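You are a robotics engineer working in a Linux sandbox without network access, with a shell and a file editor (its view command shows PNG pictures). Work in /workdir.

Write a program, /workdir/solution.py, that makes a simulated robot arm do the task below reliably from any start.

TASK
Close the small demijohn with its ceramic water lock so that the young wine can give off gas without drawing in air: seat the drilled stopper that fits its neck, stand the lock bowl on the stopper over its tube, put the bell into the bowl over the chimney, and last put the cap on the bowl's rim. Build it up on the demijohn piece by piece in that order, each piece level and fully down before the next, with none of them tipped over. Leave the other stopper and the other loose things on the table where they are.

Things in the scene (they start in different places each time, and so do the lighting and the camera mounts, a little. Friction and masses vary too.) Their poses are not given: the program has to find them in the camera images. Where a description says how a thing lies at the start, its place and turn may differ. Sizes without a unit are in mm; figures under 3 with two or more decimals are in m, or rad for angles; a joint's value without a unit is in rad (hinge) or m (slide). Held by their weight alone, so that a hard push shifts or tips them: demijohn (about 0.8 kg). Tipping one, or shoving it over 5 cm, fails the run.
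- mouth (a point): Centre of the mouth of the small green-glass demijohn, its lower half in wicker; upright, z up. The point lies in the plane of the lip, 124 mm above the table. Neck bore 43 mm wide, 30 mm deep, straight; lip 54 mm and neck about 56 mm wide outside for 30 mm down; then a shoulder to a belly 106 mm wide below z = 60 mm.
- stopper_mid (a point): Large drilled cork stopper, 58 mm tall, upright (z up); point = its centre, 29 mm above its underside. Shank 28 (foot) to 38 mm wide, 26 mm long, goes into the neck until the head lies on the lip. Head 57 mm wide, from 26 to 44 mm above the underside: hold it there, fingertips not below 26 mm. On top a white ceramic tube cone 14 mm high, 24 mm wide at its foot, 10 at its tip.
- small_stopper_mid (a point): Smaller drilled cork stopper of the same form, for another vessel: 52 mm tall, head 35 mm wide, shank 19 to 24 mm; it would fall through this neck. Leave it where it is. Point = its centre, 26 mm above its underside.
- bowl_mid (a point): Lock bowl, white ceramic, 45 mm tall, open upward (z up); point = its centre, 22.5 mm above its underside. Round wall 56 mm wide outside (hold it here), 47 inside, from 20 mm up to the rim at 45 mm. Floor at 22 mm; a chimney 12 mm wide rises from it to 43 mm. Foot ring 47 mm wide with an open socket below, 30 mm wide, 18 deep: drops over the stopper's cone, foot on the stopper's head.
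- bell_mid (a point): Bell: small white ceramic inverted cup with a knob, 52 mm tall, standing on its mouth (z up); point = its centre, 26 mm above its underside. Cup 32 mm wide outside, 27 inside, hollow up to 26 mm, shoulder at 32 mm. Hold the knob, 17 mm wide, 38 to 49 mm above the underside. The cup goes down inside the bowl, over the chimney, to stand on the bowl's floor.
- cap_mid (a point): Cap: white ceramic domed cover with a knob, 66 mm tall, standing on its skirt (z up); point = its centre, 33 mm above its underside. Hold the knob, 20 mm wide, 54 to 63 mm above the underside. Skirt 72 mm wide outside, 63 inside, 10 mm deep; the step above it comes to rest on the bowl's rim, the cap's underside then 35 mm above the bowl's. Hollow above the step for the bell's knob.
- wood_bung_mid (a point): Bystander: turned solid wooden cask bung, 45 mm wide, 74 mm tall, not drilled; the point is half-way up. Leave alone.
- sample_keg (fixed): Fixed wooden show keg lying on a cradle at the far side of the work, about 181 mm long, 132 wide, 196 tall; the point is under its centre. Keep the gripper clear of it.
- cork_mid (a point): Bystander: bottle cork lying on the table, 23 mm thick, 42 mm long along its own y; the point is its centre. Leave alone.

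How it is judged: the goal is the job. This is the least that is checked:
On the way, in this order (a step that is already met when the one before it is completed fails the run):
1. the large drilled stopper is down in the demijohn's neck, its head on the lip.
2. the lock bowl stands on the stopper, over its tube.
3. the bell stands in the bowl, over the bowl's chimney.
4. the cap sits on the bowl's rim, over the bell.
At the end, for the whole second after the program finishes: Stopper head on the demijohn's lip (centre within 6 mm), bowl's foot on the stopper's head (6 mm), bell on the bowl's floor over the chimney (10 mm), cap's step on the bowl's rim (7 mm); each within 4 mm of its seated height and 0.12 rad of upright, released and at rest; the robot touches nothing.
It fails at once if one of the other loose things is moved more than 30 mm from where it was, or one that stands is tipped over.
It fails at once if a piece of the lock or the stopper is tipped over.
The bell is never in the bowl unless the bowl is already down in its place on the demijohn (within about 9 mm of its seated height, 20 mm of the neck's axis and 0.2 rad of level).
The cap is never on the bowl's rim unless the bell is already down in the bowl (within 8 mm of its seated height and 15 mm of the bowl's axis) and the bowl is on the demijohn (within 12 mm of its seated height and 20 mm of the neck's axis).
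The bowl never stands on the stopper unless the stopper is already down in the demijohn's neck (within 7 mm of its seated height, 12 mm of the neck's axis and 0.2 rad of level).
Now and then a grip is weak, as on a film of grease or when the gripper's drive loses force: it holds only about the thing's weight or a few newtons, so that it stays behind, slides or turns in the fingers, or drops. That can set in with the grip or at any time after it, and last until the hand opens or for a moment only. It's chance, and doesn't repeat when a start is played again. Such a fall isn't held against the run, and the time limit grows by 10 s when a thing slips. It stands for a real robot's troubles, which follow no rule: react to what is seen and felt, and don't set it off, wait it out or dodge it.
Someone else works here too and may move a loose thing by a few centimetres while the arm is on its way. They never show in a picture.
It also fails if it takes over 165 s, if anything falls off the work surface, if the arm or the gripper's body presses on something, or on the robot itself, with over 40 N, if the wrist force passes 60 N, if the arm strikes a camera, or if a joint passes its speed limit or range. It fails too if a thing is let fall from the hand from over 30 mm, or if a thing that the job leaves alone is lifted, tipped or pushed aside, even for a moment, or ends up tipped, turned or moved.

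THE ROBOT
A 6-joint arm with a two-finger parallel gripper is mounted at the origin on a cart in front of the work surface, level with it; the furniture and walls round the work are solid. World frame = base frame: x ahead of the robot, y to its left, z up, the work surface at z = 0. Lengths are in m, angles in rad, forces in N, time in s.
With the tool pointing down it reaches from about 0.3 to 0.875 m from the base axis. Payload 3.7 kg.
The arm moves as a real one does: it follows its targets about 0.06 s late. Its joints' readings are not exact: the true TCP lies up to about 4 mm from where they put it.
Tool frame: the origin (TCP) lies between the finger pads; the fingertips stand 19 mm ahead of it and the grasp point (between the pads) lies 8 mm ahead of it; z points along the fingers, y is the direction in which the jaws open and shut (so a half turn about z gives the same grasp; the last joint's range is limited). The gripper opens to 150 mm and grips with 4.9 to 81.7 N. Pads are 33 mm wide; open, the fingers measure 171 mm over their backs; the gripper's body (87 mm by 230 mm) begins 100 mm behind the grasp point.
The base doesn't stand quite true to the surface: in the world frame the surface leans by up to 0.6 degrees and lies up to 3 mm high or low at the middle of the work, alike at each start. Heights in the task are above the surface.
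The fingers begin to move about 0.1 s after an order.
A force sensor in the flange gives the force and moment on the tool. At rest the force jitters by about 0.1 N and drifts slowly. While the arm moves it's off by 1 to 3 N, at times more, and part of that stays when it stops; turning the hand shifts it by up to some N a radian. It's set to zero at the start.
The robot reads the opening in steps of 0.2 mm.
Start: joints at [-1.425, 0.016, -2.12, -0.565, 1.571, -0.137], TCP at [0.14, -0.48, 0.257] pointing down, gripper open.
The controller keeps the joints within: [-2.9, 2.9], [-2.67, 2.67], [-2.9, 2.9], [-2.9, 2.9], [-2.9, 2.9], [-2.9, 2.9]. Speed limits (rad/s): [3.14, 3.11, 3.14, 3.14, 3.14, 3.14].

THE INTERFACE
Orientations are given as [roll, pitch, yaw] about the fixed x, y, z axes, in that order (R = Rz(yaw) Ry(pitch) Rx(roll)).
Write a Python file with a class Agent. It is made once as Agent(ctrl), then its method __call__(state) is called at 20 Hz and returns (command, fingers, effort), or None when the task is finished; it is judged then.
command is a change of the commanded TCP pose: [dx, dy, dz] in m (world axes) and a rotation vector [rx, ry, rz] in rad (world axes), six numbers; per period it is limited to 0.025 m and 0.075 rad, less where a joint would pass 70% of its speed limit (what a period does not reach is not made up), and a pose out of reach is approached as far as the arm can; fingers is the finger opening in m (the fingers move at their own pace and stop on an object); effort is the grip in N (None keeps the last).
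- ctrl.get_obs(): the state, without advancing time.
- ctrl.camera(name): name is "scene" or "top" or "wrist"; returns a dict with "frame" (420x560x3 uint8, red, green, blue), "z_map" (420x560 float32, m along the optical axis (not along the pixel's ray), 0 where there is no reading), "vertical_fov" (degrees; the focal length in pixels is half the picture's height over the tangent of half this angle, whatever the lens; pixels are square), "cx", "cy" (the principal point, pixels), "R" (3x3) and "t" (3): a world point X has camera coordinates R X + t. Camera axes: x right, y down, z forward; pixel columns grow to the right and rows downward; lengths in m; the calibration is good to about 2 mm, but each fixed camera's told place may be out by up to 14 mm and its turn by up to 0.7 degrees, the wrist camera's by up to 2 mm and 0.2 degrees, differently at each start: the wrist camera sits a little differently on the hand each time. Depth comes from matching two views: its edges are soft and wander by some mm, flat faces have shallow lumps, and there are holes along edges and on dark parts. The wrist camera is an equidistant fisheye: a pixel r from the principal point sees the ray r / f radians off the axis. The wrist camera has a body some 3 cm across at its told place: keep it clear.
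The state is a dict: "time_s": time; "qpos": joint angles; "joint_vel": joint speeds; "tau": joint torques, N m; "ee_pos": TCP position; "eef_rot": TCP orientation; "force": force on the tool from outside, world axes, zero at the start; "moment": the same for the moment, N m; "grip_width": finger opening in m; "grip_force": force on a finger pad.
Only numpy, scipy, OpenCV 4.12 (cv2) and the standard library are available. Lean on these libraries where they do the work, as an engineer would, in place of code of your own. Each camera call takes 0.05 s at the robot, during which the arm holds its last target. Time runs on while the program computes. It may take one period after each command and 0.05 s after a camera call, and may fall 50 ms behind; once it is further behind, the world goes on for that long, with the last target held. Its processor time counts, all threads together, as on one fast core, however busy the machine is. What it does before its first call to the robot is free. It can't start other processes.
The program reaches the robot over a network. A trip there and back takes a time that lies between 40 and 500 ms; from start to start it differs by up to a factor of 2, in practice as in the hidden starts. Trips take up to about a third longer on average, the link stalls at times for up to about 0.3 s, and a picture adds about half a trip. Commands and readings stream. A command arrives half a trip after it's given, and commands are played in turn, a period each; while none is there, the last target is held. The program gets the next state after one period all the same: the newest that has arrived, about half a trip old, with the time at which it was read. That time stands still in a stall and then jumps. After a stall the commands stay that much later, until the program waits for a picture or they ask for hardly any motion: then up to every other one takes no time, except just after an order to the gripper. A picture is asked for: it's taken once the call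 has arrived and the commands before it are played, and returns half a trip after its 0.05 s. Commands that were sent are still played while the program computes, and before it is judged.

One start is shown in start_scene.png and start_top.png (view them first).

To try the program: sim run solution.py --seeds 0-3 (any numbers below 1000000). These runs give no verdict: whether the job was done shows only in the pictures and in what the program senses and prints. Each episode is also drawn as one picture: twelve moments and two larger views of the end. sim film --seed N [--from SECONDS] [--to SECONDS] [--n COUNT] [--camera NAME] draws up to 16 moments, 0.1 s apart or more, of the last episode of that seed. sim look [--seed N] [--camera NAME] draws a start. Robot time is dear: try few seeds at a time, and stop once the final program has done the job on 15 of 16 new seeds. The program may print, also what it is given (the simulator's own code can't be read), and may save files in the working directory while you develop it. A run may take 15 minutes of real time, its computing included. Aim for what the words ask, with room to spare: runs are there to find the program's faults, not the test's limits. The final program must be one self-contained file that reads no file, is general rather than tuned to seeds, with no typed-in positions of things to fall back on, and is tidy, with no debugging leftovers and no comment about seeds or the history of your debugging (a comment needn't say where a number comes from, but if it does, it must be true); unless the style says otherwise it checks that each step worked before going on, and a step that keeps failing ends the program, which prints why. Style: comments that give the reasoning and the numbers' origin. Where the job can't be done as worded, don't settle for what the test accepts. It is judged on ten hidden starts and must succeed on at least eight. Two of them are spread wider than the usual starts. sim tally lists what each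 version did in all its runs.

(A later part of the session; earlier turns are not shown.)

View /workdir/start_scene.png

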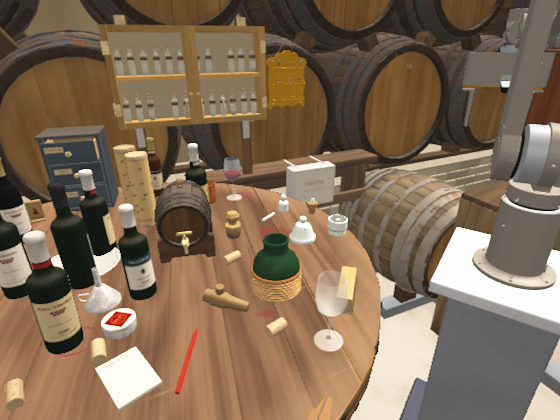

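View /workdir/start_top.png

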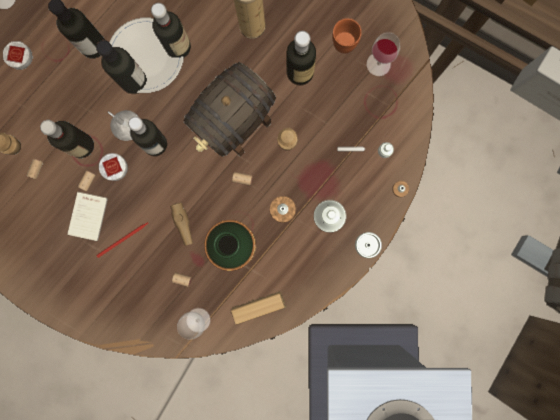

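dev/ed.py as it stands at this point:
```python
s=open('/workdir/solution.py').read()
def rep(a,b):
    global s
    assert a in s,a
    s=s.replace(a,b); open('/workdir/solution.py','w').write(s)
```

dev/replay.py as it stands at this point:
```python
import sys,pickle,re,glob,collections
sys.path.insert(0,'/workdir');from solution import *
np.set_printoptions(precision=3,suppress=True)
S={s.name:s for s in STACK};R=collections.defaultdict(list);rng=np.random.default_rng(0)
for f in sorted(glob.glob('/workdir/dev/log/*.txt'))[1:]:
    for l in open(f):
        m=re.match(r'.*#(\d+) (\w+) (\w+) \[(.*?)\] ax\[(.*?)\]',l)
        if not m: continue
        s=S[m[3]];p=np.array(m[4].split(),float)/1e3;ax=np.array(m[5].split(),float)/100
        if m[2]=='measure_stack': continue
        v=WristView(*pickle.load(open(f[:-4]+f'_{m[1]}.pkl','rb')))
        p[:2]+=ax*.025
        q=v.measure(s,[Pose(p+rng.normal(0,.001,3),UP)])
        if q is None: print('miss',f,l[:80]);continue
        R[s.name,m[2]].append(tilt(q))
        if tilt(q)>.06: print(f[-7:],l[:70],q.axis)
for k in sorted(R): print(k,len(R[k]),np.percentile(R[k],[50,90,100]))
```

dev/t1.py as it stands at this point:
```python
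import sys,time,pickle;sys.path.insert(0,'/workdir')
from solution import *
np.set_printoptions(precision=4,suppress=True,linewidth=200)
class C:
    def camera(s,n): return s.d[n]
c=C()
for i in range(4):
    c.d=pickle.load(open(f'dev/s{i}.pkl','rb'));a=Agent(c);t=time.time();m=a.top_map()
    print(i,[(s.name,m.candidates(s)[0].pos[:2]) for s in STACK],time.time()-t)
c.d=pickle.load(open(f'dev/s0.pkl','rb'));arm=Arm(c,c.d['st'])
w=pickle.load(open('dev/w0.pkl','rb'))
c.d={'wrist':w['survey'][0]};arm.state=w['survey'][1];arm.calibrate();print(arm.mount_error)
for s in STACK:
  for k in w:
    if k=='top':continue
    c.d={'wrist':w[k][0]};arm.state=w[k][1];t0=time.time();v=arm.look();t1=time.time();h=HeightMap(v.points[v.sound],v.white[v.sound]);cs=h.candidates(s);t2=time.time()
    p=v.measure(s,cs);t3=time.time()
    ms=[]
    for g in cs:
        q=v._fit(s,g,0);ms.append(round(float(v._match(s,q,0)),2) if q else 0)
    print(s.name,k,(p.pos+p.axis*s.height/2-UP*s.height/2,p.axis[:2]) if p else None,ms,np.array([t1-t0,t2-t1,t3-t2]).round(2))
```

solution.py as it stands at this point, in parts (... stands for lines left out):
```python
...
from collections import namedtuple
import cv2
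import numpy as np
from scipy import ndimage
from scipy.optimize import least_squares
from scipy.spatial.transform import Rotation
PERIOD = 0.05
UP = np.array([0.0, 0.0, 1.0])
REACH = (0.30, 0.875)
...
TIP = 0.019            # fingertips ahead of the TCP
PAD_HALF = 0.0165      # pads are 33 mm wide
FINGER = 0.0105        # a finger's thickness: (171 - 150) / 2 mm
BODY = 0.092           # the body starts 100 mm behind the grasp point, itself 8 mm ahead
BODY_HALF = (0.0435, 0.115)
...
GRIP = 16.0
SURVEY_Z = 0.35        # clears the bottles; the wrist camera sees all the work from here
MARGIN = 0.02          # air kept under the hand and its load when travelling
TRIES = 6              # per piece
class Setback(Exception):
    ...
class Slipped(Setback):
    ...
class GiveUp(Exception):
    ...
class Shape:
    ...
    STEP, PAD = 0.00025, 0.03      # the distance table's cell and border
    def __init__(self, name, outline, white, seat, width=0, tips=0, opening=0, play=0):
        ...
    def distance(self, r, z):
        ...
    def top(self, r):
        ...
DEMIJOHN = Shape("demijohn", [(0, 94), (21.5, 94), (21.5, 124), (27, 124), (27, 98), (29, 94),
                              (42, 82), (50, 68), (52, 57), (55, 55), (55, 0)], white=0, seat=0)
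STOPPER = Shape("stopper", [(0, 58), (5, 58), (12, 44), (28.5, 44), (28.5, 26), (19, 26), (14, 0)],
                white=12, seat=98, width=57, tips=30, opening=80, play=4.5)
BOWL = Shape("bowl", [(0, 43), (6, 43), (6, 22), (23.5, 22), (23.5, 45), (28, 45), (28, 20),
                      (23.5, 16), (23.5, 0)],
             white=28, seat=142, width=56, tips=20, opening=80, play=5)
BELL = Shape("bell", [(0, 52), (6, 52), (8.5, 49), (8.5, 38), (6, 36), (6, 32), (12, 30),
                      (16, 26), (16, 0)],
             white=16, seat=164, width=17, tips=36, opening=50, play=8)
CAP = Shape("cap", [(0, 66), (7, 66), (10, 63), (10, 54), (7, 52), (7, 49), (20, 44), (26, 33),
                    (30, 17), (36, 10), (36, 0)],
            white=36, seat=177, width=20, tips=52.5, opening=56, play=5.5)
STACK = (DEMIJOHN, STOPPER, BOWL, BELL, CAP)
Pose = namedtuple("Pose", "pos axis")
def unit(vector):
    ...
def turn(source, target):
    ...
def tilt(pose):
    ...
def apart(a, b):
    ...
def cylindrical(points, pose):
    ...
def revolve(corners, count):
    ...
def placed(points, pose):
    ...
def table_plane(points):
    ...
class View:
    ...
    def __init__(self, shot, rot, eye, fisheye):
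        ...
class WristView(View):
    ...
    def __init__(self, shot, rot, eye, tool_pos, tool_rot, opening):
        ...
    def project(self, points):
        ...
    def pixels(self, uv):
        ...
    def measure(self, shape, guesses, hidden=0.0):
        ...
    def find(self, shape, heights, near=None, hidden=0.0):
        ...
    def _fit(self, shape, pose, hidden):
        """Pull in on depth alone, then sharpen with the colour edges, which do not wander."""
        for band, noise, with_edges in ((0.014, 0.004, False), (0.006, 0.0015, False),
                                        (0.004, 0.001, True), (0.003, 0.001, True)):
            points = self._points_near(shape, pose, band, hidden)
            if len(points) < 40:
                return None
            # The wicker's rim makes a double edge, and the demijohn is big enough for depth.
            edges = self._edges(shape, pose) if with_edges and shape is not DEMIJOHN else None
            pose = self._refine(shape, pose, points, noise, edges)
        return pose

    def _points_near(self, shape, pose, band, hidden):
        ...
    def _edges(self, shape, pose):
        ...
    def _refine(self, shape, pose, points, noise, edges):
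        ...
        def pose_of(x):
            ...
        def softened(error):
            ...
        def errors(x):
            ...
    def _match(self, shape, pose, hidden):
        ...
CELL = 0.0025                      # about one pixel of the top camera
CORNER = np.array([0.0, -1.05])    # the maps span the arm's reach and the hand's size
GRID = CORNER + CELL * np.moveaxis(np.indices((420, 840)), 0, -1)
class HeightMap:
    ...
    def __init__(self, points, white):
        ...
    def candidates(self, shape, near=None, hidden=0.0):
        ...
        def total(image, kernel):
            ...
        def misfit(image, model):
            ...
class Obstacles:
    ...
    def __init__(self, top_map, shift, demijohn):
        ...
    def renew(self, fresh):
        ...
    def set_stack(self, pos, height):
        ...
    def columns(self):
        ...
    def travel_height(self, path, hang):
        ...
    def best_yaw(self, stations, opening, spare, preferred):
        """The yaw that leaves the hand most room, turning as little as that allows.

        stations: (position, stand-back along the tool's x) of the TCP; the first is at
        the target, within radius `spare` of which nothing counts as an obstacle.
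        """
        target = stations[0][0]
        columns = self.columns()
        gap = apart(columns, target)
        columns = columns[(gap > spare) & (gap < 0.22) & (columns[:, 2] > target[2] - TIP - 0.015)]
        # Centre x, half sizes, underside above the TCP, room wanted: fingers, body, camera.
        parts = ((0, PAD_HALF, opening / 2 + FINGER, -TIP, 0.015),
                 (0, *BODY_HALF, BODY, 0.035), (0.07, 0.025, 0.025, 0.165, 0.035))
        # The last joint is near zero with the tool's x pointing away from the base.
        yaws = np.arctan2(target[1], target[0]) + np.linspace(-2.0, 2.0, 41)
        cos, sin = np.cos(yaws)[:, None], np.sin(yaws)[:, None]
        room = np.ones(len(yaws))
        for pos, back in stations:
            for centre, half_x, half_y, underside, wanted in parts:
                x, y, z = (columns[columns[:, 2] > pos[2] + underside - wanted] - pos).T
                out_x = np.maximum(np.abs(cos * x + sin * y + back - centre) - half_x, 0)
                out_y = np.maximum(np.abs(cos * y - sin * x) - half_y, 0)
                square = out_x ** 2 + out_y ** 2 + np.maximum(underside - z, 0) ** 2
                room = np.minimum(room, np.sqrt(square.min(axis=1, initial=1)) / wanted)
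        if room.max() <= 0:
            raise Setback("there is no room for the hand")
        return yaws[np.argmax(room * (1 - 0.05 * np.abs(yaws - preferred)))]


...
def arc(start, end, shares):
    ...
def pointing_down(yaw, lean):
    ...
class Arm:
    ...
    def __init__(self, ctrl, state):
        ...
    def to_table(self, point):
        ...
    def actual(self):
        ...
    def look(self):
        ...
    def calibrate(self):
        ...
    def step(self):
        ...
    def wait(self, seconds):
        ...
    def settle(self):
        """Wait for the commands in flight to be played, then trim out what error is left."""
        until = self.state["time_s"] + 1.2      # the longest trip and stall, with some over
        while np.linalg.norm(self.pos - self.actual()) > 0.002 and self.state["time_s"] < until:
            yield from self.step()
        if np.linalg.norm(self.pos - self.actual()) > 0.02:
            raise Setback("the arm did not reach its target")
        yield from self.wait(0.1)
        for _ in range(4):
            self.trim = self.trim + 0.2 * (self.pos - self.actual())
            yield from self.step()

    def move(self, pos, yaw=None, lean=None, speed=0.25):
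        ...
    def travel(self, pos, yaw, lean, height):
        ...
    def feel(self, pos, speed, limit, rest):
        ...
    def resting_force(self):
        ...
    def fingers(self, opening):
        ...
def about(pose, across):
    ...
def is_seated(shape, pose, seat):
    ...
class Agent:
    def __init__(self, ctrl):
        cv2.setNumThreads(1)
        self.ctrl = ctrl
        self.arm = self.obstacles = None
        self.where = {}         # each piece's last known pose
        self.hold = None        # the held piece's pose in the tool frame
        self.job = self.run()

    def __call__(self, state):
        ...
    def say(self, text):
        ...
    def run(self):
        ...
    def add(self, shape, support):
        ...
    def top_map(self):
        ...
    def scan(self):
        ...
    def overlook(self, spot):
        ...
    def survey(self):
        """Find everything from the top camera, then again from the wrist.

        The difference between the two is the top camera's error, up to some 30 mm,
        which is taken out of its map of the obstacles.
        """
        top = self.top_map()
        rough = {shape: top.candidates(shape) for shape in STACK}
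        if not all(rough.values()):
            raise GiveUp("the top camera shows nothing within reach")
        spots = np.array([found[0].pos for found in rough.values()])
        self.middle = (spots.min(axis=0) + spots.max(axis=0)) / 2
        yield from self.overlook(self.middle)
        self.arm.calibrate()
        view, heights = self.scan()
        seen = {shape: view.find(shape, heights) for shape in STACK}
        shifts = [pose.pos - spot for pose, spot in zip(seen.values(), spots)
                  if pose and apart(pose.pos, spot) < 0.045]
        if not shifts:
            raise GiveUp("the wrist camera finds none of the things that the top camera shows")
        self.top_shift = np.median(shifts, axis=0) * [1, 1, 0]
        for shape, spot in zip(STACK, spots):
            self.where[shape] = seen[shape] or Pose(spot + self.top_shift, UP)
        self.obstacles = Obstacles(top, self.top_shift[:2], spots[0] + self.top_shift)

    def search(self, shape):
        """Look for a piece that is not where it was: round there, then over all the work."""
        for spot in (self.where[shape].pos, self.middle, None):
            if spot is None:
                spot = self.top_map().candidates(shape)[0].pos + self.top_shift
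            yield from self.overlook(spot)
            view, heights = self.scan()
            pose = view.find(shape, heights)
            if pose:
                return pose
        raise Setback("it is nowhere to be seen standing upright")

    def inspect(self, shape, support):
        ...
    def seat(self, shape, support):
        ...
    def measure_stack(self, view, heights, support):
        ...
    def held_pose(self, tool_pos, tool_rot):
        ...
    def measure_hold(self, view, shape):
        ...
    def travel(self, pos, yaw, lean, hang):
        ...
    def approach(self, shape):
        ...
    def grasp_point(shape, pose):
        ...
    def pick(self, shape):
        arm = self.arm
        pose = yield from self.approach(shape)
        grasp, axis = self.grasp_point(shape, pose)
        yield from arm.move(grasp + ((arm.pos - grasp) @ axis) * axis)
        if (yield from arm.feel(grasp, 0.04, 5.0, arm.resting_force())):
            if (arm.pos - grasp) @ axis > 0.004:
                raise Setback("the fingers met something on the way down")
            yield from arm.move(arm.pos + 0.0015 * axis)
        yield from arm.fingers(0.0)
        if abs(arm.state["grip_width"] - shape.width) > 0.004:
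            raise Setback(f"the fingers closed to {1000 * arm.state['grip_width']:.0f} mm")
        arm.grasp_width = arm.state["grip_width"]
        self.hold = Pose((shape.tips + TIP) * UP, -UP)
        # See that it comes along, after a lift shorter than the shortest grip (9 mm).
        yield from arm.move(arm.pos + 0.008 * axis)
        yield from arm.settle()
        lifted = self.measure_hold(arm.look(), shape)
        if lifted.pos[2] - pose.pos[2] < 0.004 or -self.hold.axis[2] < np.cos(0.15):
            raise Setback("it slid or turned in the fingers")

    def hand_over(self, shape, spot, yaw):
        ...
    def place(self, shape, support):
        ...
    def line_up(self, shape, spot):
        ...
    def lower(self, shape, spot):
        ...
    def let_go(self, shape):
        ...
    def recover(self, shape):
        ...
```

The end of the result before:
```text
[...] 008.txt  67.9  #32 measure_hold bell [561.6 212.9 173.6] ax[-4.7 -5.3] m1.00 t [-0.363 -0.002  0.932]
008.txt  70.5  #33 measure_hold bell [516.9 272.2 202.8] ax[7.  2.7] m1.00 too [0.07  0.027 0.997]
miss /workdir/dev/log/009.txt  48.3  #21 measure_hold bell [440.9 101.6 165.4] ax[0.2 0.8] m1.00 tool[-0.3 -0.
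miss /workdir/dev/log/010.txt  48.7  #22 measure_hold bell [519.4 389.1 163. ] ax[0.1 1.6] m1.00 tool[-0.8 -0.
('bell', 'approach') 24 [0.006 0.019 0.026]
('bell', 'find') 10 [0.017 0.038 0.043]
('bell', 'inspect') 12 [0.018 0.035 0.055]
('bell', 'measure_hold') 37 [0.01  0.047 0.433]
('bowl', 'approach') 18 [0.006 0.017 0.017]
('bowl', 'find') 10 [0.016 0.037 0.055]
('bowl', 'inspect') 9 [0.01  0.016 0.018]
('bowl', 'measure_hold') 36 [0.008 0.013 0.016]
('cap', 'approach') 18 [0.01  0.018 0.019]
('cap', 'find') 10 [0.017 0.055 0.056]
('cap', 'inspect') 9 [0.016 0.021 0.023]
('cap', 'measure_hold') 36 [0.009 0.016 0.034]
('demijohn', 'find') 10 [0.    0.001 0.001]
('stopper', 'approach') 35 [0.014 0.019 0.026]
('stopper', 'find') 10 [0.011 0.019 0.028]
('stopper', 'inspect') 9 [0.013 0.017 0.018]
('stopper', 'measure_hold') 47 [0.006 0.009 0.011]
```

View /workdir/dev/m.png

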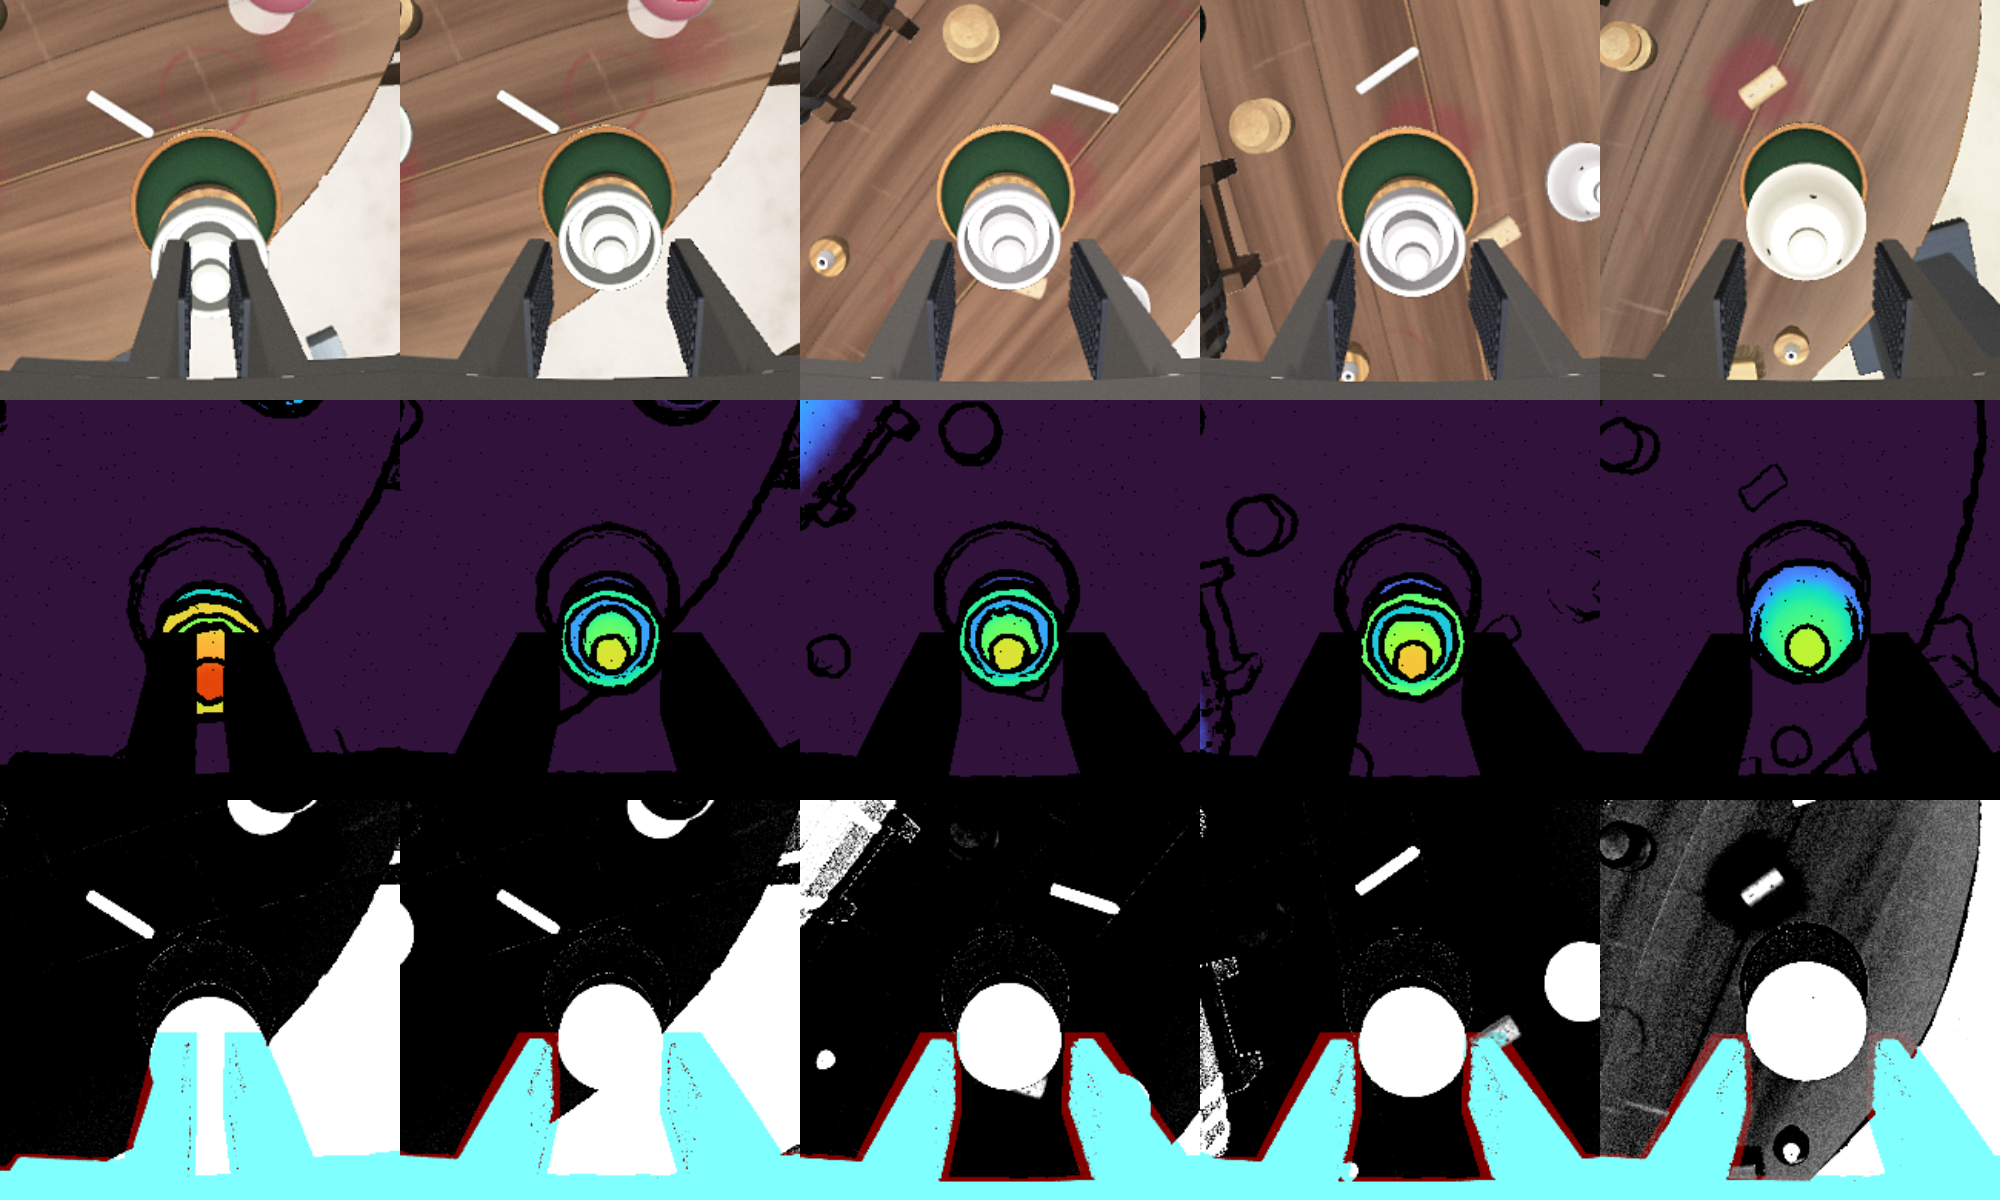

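```bash
cd /workdir; PYTHONPATH=dev python3 - <<'E'
from ed import rep
rep("""        for band, noise, with_edges in ((0.014, 0.004, False), (0.006, 0.0015, False),
                                        (0.004, 0.001, True), (0.003, 0.001, True)):
""","""        # The first band goes by size: the bell's must not take in the bowl, 7.5 mm away.
        for band, with_edges in ((0.28 * shape.radius, False), (0.004, False),
                                 (0.003, True), (0.003, True)):
""")
rep("self._refine(shape, pose, points, noise, edges)","self._refine(shape, pose, points, band / 3, edges)")
E
python3 dev/replay.py; python3 dev/t1.py | grep None | cut -c1-40
```

```text
006.txt   4.9  #1 find bowl [426.  276.7   0.5] ax[ 7.6 -0.8] m0.96 tool[-15.1 [ 0.075 -0.008  0.997]
008.txt  70.5  #33 measure_hold bell [516.9 272.2 202.8] ax[7.  2.7] m1.00 too [0.071 0.027 0.997]
('bell', 'approach') 24 [0.006 0.018 0.024]
('bell', 'find') 10 [0.017 0.041 0.052]
('bell', 'inspect') 12 [0.016 0.027 0.036]
('bell', 'measure_hold') 49 [0.015 0.041 0.076]
('bowl', 'approach') 18 [0.009 0.015 0.018]
('bowl', 'find') 10 [0.016 0.035 0.075]
('bowl', 'inspect') 9 [0.01  0.016 0.018]
('bowl', 'measure_hold') 36 [0.008 0.013 0.017]
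('cap', 'approach') 18 [0.01  0.018 0.019]
('cap', 'find') 10 [0.016 0.055 0.056]
('cap', 'inspect') 9 [0.016 0.021 0.023]
('cap', 'measure_hold') 36 [0.008 0.017 0.033]
('demijohn', 'find') 10 [0.    0.001 0.001]
('stopper', 'approach') 35 [0.014 0.019 0.025]
('stopper', 'find') 10 [0.011 0.019 0.03 ]
('stopper', 'inspect') 9 [0.013 0.017 0.018]
('stopper', 'measure_hold') 47 [0.006 0.009 0.011]
demijohn bowl0 None [0.0, 0.0, 0.0] [0. 
demijohn cap2 None [0.0, 0.0, 0.0] [0.  
demijohn cap3 None [0.0, 0, 0.0] [0.   0
stopper cap3 None [0.45, 0, 0.0] [0.   0
bowl st1 None [0.0, 0.0, 0] [0.   0.04 0
bowl cap1 None [0.0, 0.0, 0.0] [0.   0.0
bowl cap2 None [0.0, 0.0, 0.0] [0.01 0.0
bowl cap3 None [0.0, 0, 0.0] [0.   0.02 
bell dj1 None [0, 0.0, 0] [0.   0.05 0.0
bell cap3 None [0, 0, 0] [0.   0.02 0.01
```

```bash
cd /workdir; cat > dev/go.sh <<'E'
cd /workdir; cat solution.py dev/tail.py $2 | sed 's/^        if room.max() <= 0:/        LOG["txt"].append(f"room {room.max():.2f} share {(room>.99).mean():.2f}")\n&/' > dev/dbg.py; sim run dev/dbg.py --seeds $1
E
sh dev/go.sh 10-17 | grep -v -E "mount|printed|drawn"; grep -E " $|m0\.[0-8]|room 0" dev/log/01[1-8].txt
```

```text
seed 10: ran (65.84 s, 0.65 s of it while the program computed)
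  peaks (forces smoothed over 0.04 s; joint_speed as a share of its limit): {'wrist_N': 9.81, 'joint_speed': 0.37}
    dev/log/014
     19.2 s: stopper seated
     34.6 s: bowl seated
     49.1 s: bell seated
     63.9 s: cap seated
     64.5 s: the lock is complete
seed 11: ran (63.28 s, 0.58 s of it while the program computed)
  peaks (forces smoothed over 0.04 s; joint_speed as a share of its limit): {'wrist_N': 8.92, 'joint_speed': 0.35}
    dev/log/011
     18.5 s: stopper seated
     33.2 s: bowl seated
     47.4 s: bell seated
     61.4 s: cap seated
     61.9 s: the lock is complete
seed 12: ran (66.87 s, 0.72 s of it while the program computed)
  peaks (forces smoothed over 0.04 s; joint_speed as a share of its limit): {'wrist_N': 10.23, 'joint_speed': 0.35}
    dev/log/012
     19.7 s: stopper seated
     35.0 s: bowl seated
     49.8 s: bell seated
     64.9 s: cap seated
     65.5 s: the lock is complete
seed 13: ran (68.93 s, 0.69 s of it while the program computed)
  peaks (forces smoothed over 0.04 s; joint_speed as a share of its limit): {'wrist_N': 9.62, 'joint_speed': 0.42}; upsets: ['stopper was moved 32 mm at 6.1 s']
    dev/log/013
     20.5 s: stopper seated
     36.2 s: bowl seated
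     51.1 s: bell seated
     66.9 s: cap seated
     67.5 s: the lock is complete
seed 14: ran (68.23 s, 0.66 s of it while the program computed)
  peaks (forces smoothed over 0.04 s; joint_speed as a share of its limit): {'wrist_N': 8.3, 'joint_speed': 0.42}
    dev/log/015
     20.9 s: stopper seated
     35.3 s: bowl seated
     51.0 s: bell seated
     66.1 s: cap seated
     66.8 s: the lock is complete
seed 15: ran (65.39 s, 0.64 s of it while the program computed)
  peaks (forces smoothed over 0.04 s; joint_speed as a share of its limit): {'wrist_N': 8.65, 'joint_speed': 0.42}
    dev/log/016
     20.1 s: stopper seated
     34.3 s: bowl seated
     48.7 s: bell seated
     63.5 s: cap seated
     64.0 s: the lock is complete
seed 16: ran (64.42 s, 0.63 s of it while the program computed)
  peaks (forces smoothed over 0.04 s; joint_speed as a share of its limit): {'wrist_N': 7.17, 'joint_speed': 0.39}; upsets: ['stopper was moved 20 mm at 5.9 s']
    dev/log/017
     20.3 s: stopper seated
     34.0 s: bowl seated
     47.5 s: bell seated
     62.5 s: cap seated
     63.1 s: the lock is complete
seed 17: ran (67.48 s, 0.64 s of it while the program computed)
  peaks (forces smoothed over 0.04 s; joint_speed as a share of its limit): {'wrist_N': 8.81, 'joint_speed': 0.48}
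    dev/log/018
     19.4 s: stopper seated
     35.6 s: bowl seated
     50.9 s: bell seated
     65.5 s: cap seated
     66.1 s: the lock is complete
8 run
dev/log/011.txt:room 0.91 share 0.00
dev/log/012.txt:room 0.77 share 0.00
dev/log/013.txt:  4.7  #1 find bell 
dev/log/013.txt:  4.7  #1 find bell 
dev/log/013.txt:  4.7  #1 find bell 
dev/log/013.txt:  7.2  #2 approach stopper 
dev/log/014.txt:room 0.84 share 0.00
dev/log/014.txt:room 0.83 share 0.00
dev/log/015.txt:room 0.94 share 0.00
dev/log/016.txt:room 0.29 share 0.00
dev/log/016.txt:room 0.27 share 0.00
dev/log/018.txt:room 0.77 share 0.00
```

```bash
cd /workdir; grep -B2 -A2 "room 0" dev/log/016.txt dev/log/012.txt| cut -c1-130; grep -E "find|approach bell" dev/log/013.txt dev/log/016.txt| cut -c1-130; python3 - <<'E'
import numpy as np,glob,pickle,cv2
for f in sorted(glob.glob('dev/log/*.npy')):
    a=np.load(f);g=a[:,11];m=(g>.5)&(g<14.5)
    runs=np.split(np.flatnonzero(m),np.flatnonzero(np.diff(np.flatnonzero(m))>1)+1)
    print(f,[(a[r[0],0].round(1),len(r),np.median(g[r]).round(1)) for r in runs if len(r)>4],'q6',abs(a[:,18]).max().round(2),'q3',a[:,15].min().round(2))
ims=[pickle.load(open(f'dev/log/{k}.pkl','rb'))[0]['frame'][:330,:,::-1] for k in('013_1','016_1')]
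cv2.imwrite('dev/m.png',cv2.resize(np.hstack(ims),None,fx=1.6,fy=1.6))
E
```

View /workdir/dev/m.png

```text
dev/log/016.txt- 20.1  #10 inspect stopper [451.8  95.6  98.3] ax[ 0.7 -0.6] m1.00 tool[ 0.7 -1.  92.8] w80.1 gf0.0
dev/log/016.txt->>> stopper seated
dev/log/016.txt:room 0.29 share 0.00
dev/log/016.txt- 23.3  #11 approach bowl [599.5 312.7   0.5] ax[1.1 0.3] m0.99 tool[  0.2  -0.  114.2] w80.1 gf0.0
dev/log/016.txt:room 0.27 share 0.00
dev/log/016.txt- 24.2  #12 approach bowl [599.8 312.6   0.4] ax[0.3 0.2] m0.99 tool[-1.1  0.  75.5] w80.1 gf0.0
dev/log/016.txt- 25.5  feel v0.04 False left0.0 df0.5
--
dev/log/012.txt- 19.7  #8 inspect stopper [533.6 334.7  96.9] ax[0.8 0.4] m1.00 tool[ 0.5 -0.6 96.1] w80.1 gf0.0
dev/log/012.txt->>> stopper seated
dev/log/012.txt:room 0.77 share 0.00
dev/log/012.txt- 22.4  #9 approach bowl [507.1 140.1  -0.7] ax[0.6 0.1] m1.00 tool[  0.8   1.4 116.5] w80.1 gf0.0
dev/log/012.txt-room 1.00 share 0.29
dev/log/013.txt:  4.7  #1 find demijohn [536.8 344.9  -0.1] ax[ 0. -0.] m0.99 tool[  58.  -161.9  343.5] w80.1 gf0.0
dev/log/013.txt:  4.7  #1 find stopper [641.1 145.3   0. ] ax[-0.3  1.8] m0.99 tool[ 95.3  60.2 345. ] w80.1 gf0.0
dev/log/013.txt:  4.7  #1 find bowl [631.8  15.    0.2] ax[-0.3  1.7] m0.97 tool[ 46.  181.1 346. ] w80.1 gf0.0
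dev/log/013.txt:  4.7  #1 find bell 
dev/log/013.txt:  4.7  #1 find bell 
dev/log/013.txt:  4.7  #1 find bell 
dev/log/013.txt:  4.7  #1 find cap [698.6  82.3  -0.3] ax[ 0.2 -1.9] m0.99 tool[130.4 137.9 345.8] w80.1 gf0.0
dev/log/013.txt:  7.2  #2 find stopper [623.1 119.4  -0.9] ax[0.9 0.4] m1.00 tool[-11.   30.2 128.8] w80.1 gf0.0
dev/log/013.txt: 39.8  #17 approach bell [425.3 246.7  -1. ] ax[1.2 0.3] m1.00 tool[ -1.7   0.1 122.2] w49.9 gf0.0
dev/log/013.txt: 40.9  #18 approach bell [425.4 246.8  -1. ] ax[-0.5  0.1] m1.00 tool[-0.7  0.4 81.6] w49.9 gf0.0
dev/log/016.txt:  4.6  #1 find demijohn [451.1  94.8   0.5] ax[-0. -0.] m1.00 tool[-57.9  80.5 347. ] w80.1 gf0.0
dev/log/016.txt:  4.6  #1 find stopper [529.1   1.3   0.4] ax[-0.1  0.8] m0.96 tool[-20.5 196.4 348.2] w80.1 gf0.0
dev/log/016.txt:  4.6  #1 find bowl [598.6 312.1   0.5] ax[1.  1.4] m0.97 tool[160.3 -65.7 345.4] w80.1 gf0.0
dev/log/016.txt:  4.6  #1 find bell [437.6 211.8  -0.6] ax[-0.8 -1.8] m0.97 tool[-26.6 -33.1 346.8] w80.1 gf0.0
dev/log/016.txt:  4.6  #1 find cap [499.3 404.5  -0.5] ax[-1.1 -0.1] m0.99 tool[ 102.8 -188.7  345.1] w80.1 gf0.0
dev/log/016.txt: 37.8  #18 approach bell [438.5 210.5  -0.3] ax[-0.   1.3] m1.00 tool[ -1.1   0.7 120.7] w49.9 gf0.0
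dev/log/016.txt: 38.7  #19 approach bell [438.6 210.6  -0.2] ax[-0.1 -0.2] m1.00 tool[-0.8 -0.3 81.9] w49.9 gf0.0
dev/log/000.npy [(np.float64(11.2), 140, np.float64(11.5))] q6 2.2 q3 -2.4
dev/log/001.npy [] q6 1.13 q3 -2.12
dev/log/002.npy [] q6 2.25 q3 -2.37
dev/log/003.npy [] q6 1.15 q3 -2.44
dev/log/004.npy [] q6 1.77 q3 -2.57
dev/log/005.npy [] q6 1.11 q3 -2.45
dev/log/006.npy [(np.float64(44.1), 75, np.float64(8.7))] q6 1.56 q3 -2.43
dev/log/007.npy [] q6 0.78 q3 -2.55
dev/log/008.npy [] q6 1.99 q3 -2.52
dev/log/009.npy [] q6 1.91 q3 -2.55
dev/log/010.npy [] q6 0.77 q3 -2.55
dev/log/011.npy [(np.float64(39.7), 122, np.float64(14.4))] q6 0.6 q3 -2.58
dev/log/012.npy [] q6 0.87 q3 -2.32
dev/log/013.npy [(np.float64(42.7), 124, np.float64(10.7))] q6 1.99 q3 -2.42
dev/log/014.npy [] q6 1.11 q3 -2.47
dev/log/015.npy [] q6 1.65 q3 -2.48
dev/log/016.npy [(np.float64(11.1), 140, np.float64(9.9))] q6 1.42 q3 -2.48
dev/log/017.npy [] q6 1.41 q3 -2.4
dev/log/018.npy [] q6 0.69 q3 -2.59
```

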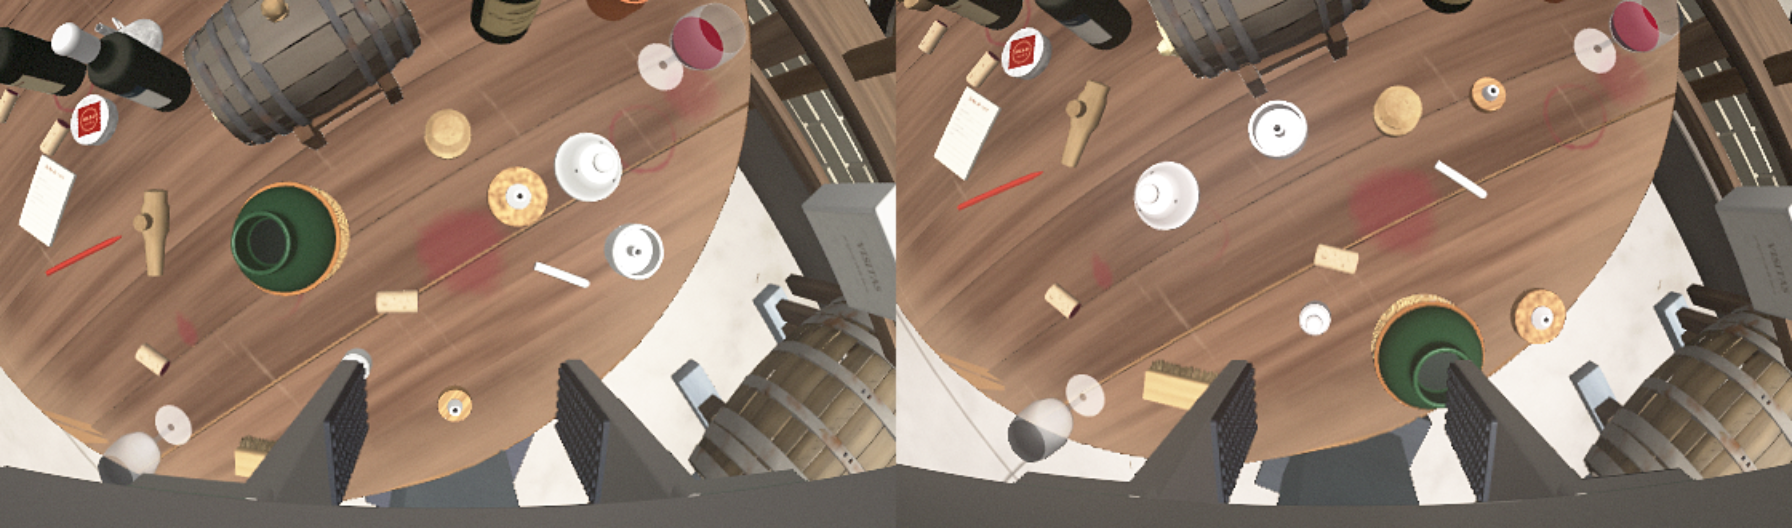

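```bash
cd /workdir; PYTHONPATH=dev python3 - <<'E'
from ed import rep
rep("""        # Centre x, half sizes, underside above the TCP, room wanted: fingers, body, camera.
        parts = ((0, PAD_HALF, opening / 2 + FINGER, -TIP, 0.015),
                 (0, *BODY_HALF, BODY, 0.035), (0.07, 0.025, 0.025, 0.165, 0.035))
""","""        # Centre x, half sizes, underside above the TCP, room wanted.  The pictures show
        # that the lowest 45 mm of the body are only some 54 mm thick.
        parts = ((0, PAD_HALF, opening / 2 + FINGER, -TIP, 0.015),      # fingers
                 (0, 0.029, BODY_HALF[1], BODY, 0.045),                 # body, low
                 (0, *BODY_HALF, BODY + 0.045, 0.035),                  # body, high
                 (0.07, 0.025, 0.025, 0.165, 0.035))                    # camera
""")
rep("""        for pos, back in stations:
""","""        for pos, back in stations:
            reach = np.hypot(pos[0] - back * cos[:, 0], pos[1] - back * sin[:, 0])
            room = np.minimum(room, np.where((reach > REACH[0] + 0.03) & (reach < REACH[1] - 0.1), 1, 0.6))
""")
rep("""            raise Setback("the arm did not reach its target")""","""            # What the controller could not follow is not made up: go on from where it is.
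            self.sent_pos, self.sent_rot = self.state["ee_pos"], Rotation.from_euler("xyz", self.state["eef_rot"])
            self.pos, self.trim = self.actual(), np.zeros(3)
            raise Setback("the arm did not reach its target")""")
rep("""        self.middle = (spots.min(axis=0) + spots.max(axis=0)) / 2
        yield from self.overlook(self.middle)
""","""        yield from self.overlook((spots.min(axis=0) + spots.max(axis=0)) / 2)
""")
rep("self.top_shift[:2], spots[0] + self.top_shift)","self.top_shift[:2], self.where[DEMIJOHN].pos)")
rep("self.arm = self.obstacles = None","self.arm = self.obstacles = self.top_shift = None")
rep('''        """Look for a piece that is not where it was: round there, then over all the work."""
        for spot in (self.where[shape].pos, self.middle, None):
            if spot is None:
                spot = self.top_map().candidates(shape)[0].pos + self.top_shift
''','''        """Look for a lost piece along the way it was carried, then where the top camera says."""
        def spots():
            start, end = self.where[shape].pos, self.where[DEMIJOHN].pos
            yield from (start, (start + end) / 2, end)
            yield from (pose.pos + self.top_shift for pose in self.top_map().candidates(shape))

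        for spot in spots():
''')
rep("""raise Setback("it is nowhere to be seen standing upright")""","""raise GiveUp(f"the {shape.name} is nowhere to be seen standing upright")""")
rep("""        if lifted.pos[2] - pose.pos[2] < 0.004 or -self.hold.axis[2] < np.cos(0.15):
            raise Setback("it slid or turned in the fingers")
""","""        if lifted.pos[2] - pose.pos[2] < 0.0055 or -self.hold.axis[2] < np.cos(0.15):
            raise Setback("it slid or turned in the fingers")
        if arm.state["grip_force"] < 0.7 * GRIP:
            raise Setback(f"the grip is weak, {arm.state['grip_force']:.0f} N")
""")
E
cat > dev/faultA.py <<'E'

_B=Agent
class Agent(_B):
    done=set(); left=0
    def __call__(s,st):
        r=super().__call__(st); a=s.arm
        if r and a.grasp_width and s.hold is not None and not s.left:
            z=a.pos[2]-s.hold.pos[2]; sh=min(STACK[1:],key=lambda q:abs(q.tips+TIP-s.hold.pos[2])+abs(q.width-a.grasp_width)); near=apart(a.pos,s.where[DEMIJOHN].pos)<.01
            for key,c in (('lift',z>{STOPPER:.001,BOWL:.025,BELL:.001,CAP:.025}[sh] and z<.05),('seat',near and z<sh.seat+.018)):
                if c and (sh,key) not in s.done: s.done.add((sh,key)); s.left=8; s.w=a.grasp_width+.003; s.say(f'INJECT {sh.name} {key}')
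        if r and s.left: s.left-=1; r=(r[0],s.w,r[2])
        return r
E
cat > dev/faultB.py <<'E'

_B=Agent
class Agent(_B):
    done=set()
    def line_up(s,shape,spot):
        if shape not in s.done:
            s.done.add(shape); spot=spot+np.array([.6,.8,0])*{STOPPER:.011,BOWL:.012,BELL:.011,CAP:.007}[shape]; s.say('INJECT offset')
        yield from super().line_up(shape,spot)
E
sh dev/go.sh 18 dev/faultA.py;  sh dev/go.sh 19 dev/faultB.py; cut -c1-130 dev/log/020.txt | grep -A9 INJECT
```

```text
seed 18: ran (107.55 s, 0.74 s of it while the program computed)
  peaks (forces smoothed over 0.04 s; joint_speed as a share of its limit): {'wrist_N': 32.52, 'joint_speed': 0.4}; upsets: ['stopper was moved 35 mm at 6.9 s']
  printed:
    dev/log/019
     13.7 s: INJECT stopper lift
     14.3 s: stopper: it slid or turned in the fingers
     14.6 s: stopper: it slipped out of the fingers
     26.2 s: INJECT stopper seat
     28.7 s: stopper seated
     36.1 s: bowl: it slid or turned in the fingers
     43.5 s: INJECT bowl lift
     44.2 s: bowl: it slipped out of the fingers
     58.7 s: INJECT bowl seat
     61.5 s: bowl seated
     67.8 s: INJECT bell lift
     68.6 s: bell: it slid or turned in the fingers
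     80.1 s: INJECT bell seat
     83.0 s: bell seated
     89.6 s: INJECT cap lift
     90.3 s: cap: it slipped out of the fingers
    102.9 s: INJECT cap seat
    105.5 s: cap seated
    106.1 s: the lock is complete
    mount [ 1.8 -1.   0. ]
seed 18 drawn, picture: /workdir/pics/film_25_18.png
1 run
seed 19: ran (74.01 s, 0.59 s of it while the program computed)
  peaks (forces smoothed over 0.04 s; joint_speed as a share of its limit): {'wrist_N': 23.97, 'joint_speed': 0.49}
  printed:
    dev/log/020
     13.8 s: INJECT offset
     16.2 s: stopper: it did not go home; lining it up again
     21.9 s: stopper seated
     30.8 s: INJECT offset
     32.9 s: bowl: it did not go home; lining it up again
     37.7 s: bowl seated
     46.5 s: INJECT offset
     48.6 s: bell: it did not go home; lining it up again
     54.2 s: bell seated
     63.4 s: INJECT offset
     66.2 s: cap: it did not go home; lining it up again
     71.7 s: cap seated
     72.7 s: the lock is complete
    mount [1.1 0.6 0. ]
seed 19 drawn, picture: /workdir/pics/film_26_19.png
1 run
>>> INJECT offset
 15.0  #6 measure_hold stopper [492.8 368.1 135.5] ax[0.  0.2] m1.00 tool[ 0.1  0.1 49.2] w56.4 gf16.0
 16.0  feel v0.035 True left21.5 df13.0
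 16.2  #7 measure_hold stopper [495.2 373.  128. ] ax[ -8.2 -19.9] m1.00 tool[ 5.5  0.4 43.1] w56.4 gf16.0
>>> stopper: it did not go home; lining it up again
 18.0  #8 measure_hold stopper [486.3 360.4 136. ] ax[ 0.3 -1.6] m1.00 tool[ 5.6  0.2 43.1] w56.4 gf16.0
 19.3  feel v0.035 False left0.0 df-0.4
 20.1  feel v0.007 True left3.1 df2.4
 20.3  #9 measure_hold stopper [486.9 360.9  97.6] ax[ 2.  -0.7] m1.00 tool[ 6.1  0.4 43.2] w56.4 gf16.0
 21.9  #10 inspect stopper [486.7 360.2  97.7] ax[0.3 2. ] m1.00 tool[ 6.1  1.3 90.5] w80.1 gf0.0
--
>>> INJECT offset
 32.0  #15 measure_hold bowl [494.3 369.8 168.1] ax[-0.1 -1.2] m0.99 tool[-0.   0.2 39. ] w55.3 gf16.0
 32.7  feel v0.035 True left8.2 df8.7
 32.9  #16 measure_hold bowl [494.4 369.7 154.6] ax[-0.6  0.8] m1.00 tool[-0.6  0.1 38.7] w55.3 gf16.0
>>> bowl: it did not go home; lining it up again
 34.1  #17 measure_hold bowl [487.6 360.5 169.3] ax[-0.7  1. ] m1.00 tool[-0.7  0.  38.8] w55.3 gf16.0
 35.1  feel v0.035 False left0.0 df0.4
 36.0  feel v0.007 True left2.7 df4.2
 36.1  #18 measure_hold bowl [486.5 360.4 141.8] ax[-0.1  0.6] m0.99 tool[-0.6 -0.1 38.7] w55.3 gf16.0
 37.7  #19 inspect bowl [486.2 359.6 141.6] ax[-0.1  1.3] m0.99 tool[-1.1  0.4 82.9] w80.1 gf0.0
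--
>>> INJECT offset
 47.7  #24 measure_hold bell [492.  367.2 199.5] ax[0.4 0. ] m1.00 tool[-0.5 -0.3 55. ] w16.3 gf16.0
 48.4  feel v0.035 True left17.2 df7.3
 48.6  #25 measure_hold bell [493.3 367.3 185.5] ax[-1.4  0.1] m1.00 tool[-0.2 -0.  55. ] w16.3 gf16.0
>>> bell: it did not go home; lining it up again
 49.9  #26 measure_hold bell [487.2 358.9 200.8] ax[ 2.6 -0.8] m1.00 tool[-0.8 -1.  55. ] w16.3 gf16.0
 51.1  feel v0.035 False left0.0 df-0.7
 52.2  feel v0.007 True left2.8 df2.6
 52.4  #27 measure_hold bell [486.2 358.5 163.7] ax[-0.3  0.7] m1.00 tool[-0.5 -0.4 55.1] w16.3 gf16.0
 54.2  #28 inspect bell [486.6 358.8 163.6] ax[-0.5 -0.9] m1.00 tool[ 0.4 -0.1 91.4] w49.9 gf0.0
--
>>> INJECT offset
 64.5  #33 measure_hold cap [491.7 364.9 227.3] ax[-0.8  1.5] m1.00 tool[ 0.3 -0.1 72.3] w18.9 gf16.0
 66.0  feel v0.035 True left4.8 df5.7
 66.2  #34 measure_hold cap [490.7 364.5 185.3] ax[0.7 2.2] m1.00 tool[-0.8 -0.8 71.9] w18.9 gf16.0
>>> cap: it did not go home; lining it up again
 67.6  #35 measure_hold cap [487.6 360.2 228.4] ax[1.5 1.9] m1.00 tool[-0.5 -1.  72.4] w18.9 gf16.0
 69.3  feel v0.035 False left0.0 df-0.9
 70.1  feel v0.007 True left3.7 df2.1
 70.3  #36 measure_hold cap [486.5 359.4 177.2] ax[0.4 2. ] m1.00 tool[-0.8 -0.7 72. ] w18.9 gf16.0
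 71.7  #37 inspect cap [486.3 359.7 176.8] ax[ 1.2 -1.6] m1.00 tool[  0.   -0.5 104.9] w56.0 gf0.0
```

```bash
cd /workdir; python3 - <<'E'
import numpy as np
np.set_printoptions(precision=4,suppress=True,linewidth=200)
for f in('019','020'):
    a=np.load(f'dev/log/{f}.npy');i=abs(a[:,9]).argmax();print(a[i-9:i+7][:,[0,3,6,7,8,9,10,11]]);print(a[abs(a[:,9])>10,0])
E
cut -c1-130 dev/log/019.txt | grep -v room| grep -B4 -A3 "slid or"
```

```text
[[ 13.9167   0.0564   0.0532   3.5628  -4.481   -0.8492   0.0569   0.    ]
 [ 13.9667   0.0564   0.056    2.7581  -4.9005  -0.7137   0.0584   0.    ]
 [ 14.0083   0.0564   0.0582   3.3651  -5.2723  -0.0725   0.0588   0.    ]
 [ 14.0583   0.0564   0.0601   2.9209  -5.4892   0.5877   0.059    0.    ]
 [ 14.1083   0.0564   0.0605   3.3191  -5.525    0.049    0.0592   0.    ]
 [ 14.1667   0.0564   0.0603   3.2819  -5.4736  -0.0239   0.0592   0.    ]
 [ 14.2      0.0564   0.0603   3.3301  -5.4678  -0.1535   0.0592   0.    ]
 [ 14.2583   0.0564   0.0603   3.2077  -5.5908  -0.2336   0.0592   0.    ]
 [ 14.3083   0.0564   0.06     3.3701  -5.2577   0.2629   0.059    0.    ]
 [ 14.6      0.0564   0.06   -12.0121   3.0913  26.1804   0.0371  18.8521]
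 [ 14.65     0.0564   0.06   -12.1493   3.2562  26.1784   0.0371  18.8665]
 [ 14.6917   0.0564   0.06   -12.3255   3.011   25.9361   0.0371  18.8682]
 [ 14.75     0.0564   0.06   -12.1249   2.9151  25.7925   0.0371  18.866 ]
 [ 14.7917   0.0564   0.06   -12.1158   3.4022  26.0234   0.0371  18.8689]
 [ 14.85     0.0564   0.0597  -2.4485  -2.5866  12.6618   0.0421   6.6597]
 [ 14.9      0.0564   0.0592   1.6903  -5.2275   9.1279   0.0495   4.7123]]
[14.6    14.65   14.6917 14.75   14.7917 14.85   36.7833 36.8417 36.8833 36.9333 36.9917 37.0417 37.0833 37.1417 37.1917 69.0167 69.0583 69.1167 69.1667]
[[15.675   0.168   0.1838 -1.423  -1.5773  0.1036  0.0564 15.9999]
 [15.7333  0.1663  0.1821 -1.3288 -1.9473 -0.8128  0.0564 15.9998]
 [15.7833  0.1646  0.1798 -1.4855 -2.249  -1.2333  0.0564 15.9999]
 [15.8333  0.1629  0.1774 -1.288  -1.8498 -0.4548  0.0564 15.9999]
 [15.8833  0.1612  0.1754 -1.9044 -1.4976 -1.0175  0.0564 16.    ]
 [15.9333  0.1595  0.1736 -1.9127 -1.9418 -0.7002  0.0564 15.9998]
 [15.975   0.1725  0.1725 -6.4067 -5.6559 12.0224  0.0564 16.0055]
 [16.0333  0.1725  0.1724 -7.6039 -4.4036 16.6361  0.0564 16.0049]
 [16.075   0.1725  0.1723 -8.2808 -5.2362 20.8088  0.0564 16.006 ]
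 [16.125   0.1725  0.1721 -7.8771 -5.875  24.1282  0.0564 16.0148]
 [16.175   0.1735  0.1712 -7.2352 -6.1973 22.4737  0.0564 16.0265]
 [16.575   0.1764  0.1735 -1.6332 -1.4233 -1.3039  0.0564 15.9944]
 [16.6333  0.1807  0.1733 -1.786  -1.6579 -1.355   0.0564 15.9946]
 [16.675   0.1858  0.1729 -1.1703 -1.4904 -1.8582  0.0564 15.9941]
 [16.7333  0.1915  0.1736 -1.3527 -1.5536 -2.4029  0.0564 15.9943]
 [16.7833  0.1971  0.1768 -1.9599 -1.9568 -2.1921  0.0564 15.9941]]
[15.975  16.0333 16.075  16.125  16.175  32.7167 32.7583 48.4333 48.4833]
 11.4  #4 approach stopper [714.8 198.7  -0.6] ax[0.4 0.8] m1.00 tool[-1.4 -0.7 89.5] w80.1 gf0.0
 12.9  feel v0.04 False left0.0 df-0.4
>>> INJECT stopper lift
 14.3  #5 measure_hold stopper [715.6 199.1  -0.3] ax[ 6.2 -1.1] m0.98 tool[-3.5  3.1 60. ] w59.0 gf0.0
>>> stopper: it slid or turned in the fingers
>>> stopper: it slipped out of the fingers
 16.9  #6 approach stopper [714.9 198.7  -0.6] ax[1.3 0.5] m1.00 tool[  0.4   0.5 125.2] w80.1 gf0.0
 18.6  #7 approach stopper [715.2 198.8  -0.6] ax[0.9 0.6] m1.00 tool[-0.4 -0.1 86.7] w80.1 gf0.0
--
 32.3  #13 approach bowl [361.  375.7  -1.2] ax[-0.7  0.4] m1.00 tool[  1.1  -2.6 115.4] w80.1 gf0.0
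 33.5  #14 approach bowl [361.2 375.5  -1.4] ax[-0.9  0.8] m0.99 tool[-0.8 -0.7 75.1] w80.1 gf0.0
 34.8  feel v0.04 False left0.0 df0.9
 36.1  #15 measure_hold bowl [360.7 375.6   0.7] ax[-0.2 -0.7] m1.00 tool[ 0.2 -0.1 44.5] w54.9 gf16.0
>>> bowl: it slid or turned in the fingers
 36.7  feel v0.007 True left2.9 df8.2
 39.3  #16 approach bowl [360.5 375.3  -1.2] ax[-1.   0.6] m1.00 tool[  0.    0.1 112.8] w80.1 gf0.0
 40.4  #17 approach bowl [360.5 375.1  -1.4] ax[-0.9  0.9] m1.00 tool[-0.6 -0.6 74.9] w80.1 gf0.0
--
 65.8  #27 approach bell [500.1 266.   -1.3] ax[-0.7  0.1] m1.00 tool[-0.3  0.4 81.7] w49.9 gf0.0
 67.1  feel v0.04 False left0.0 df-0.3
>>> INJECT bell lift
 68.6  #28 measure_hold bell [499.2 266.4  -1.3] ax[0.9 0.4] m1.00 tool[-1.3  0.  63.7] w17.4 gf0.2
>>> bell: it slid or turned in the fingers
 69.0  feel v0.007 True left3.0 df11.0
 71.5  #29 approach bell [499.5 266.6  -1.4] ax[-0.4 -0. ] m1.00 tool[  0.4  -1.3 119.3] w49.9 gf0.0
 73.0  #30 approach bell [499.6 266.5  -1.3] ax[-0.5  0.1] m1.00 tool[-0.2  0.2 80.6] w49.9 gf0.0
```

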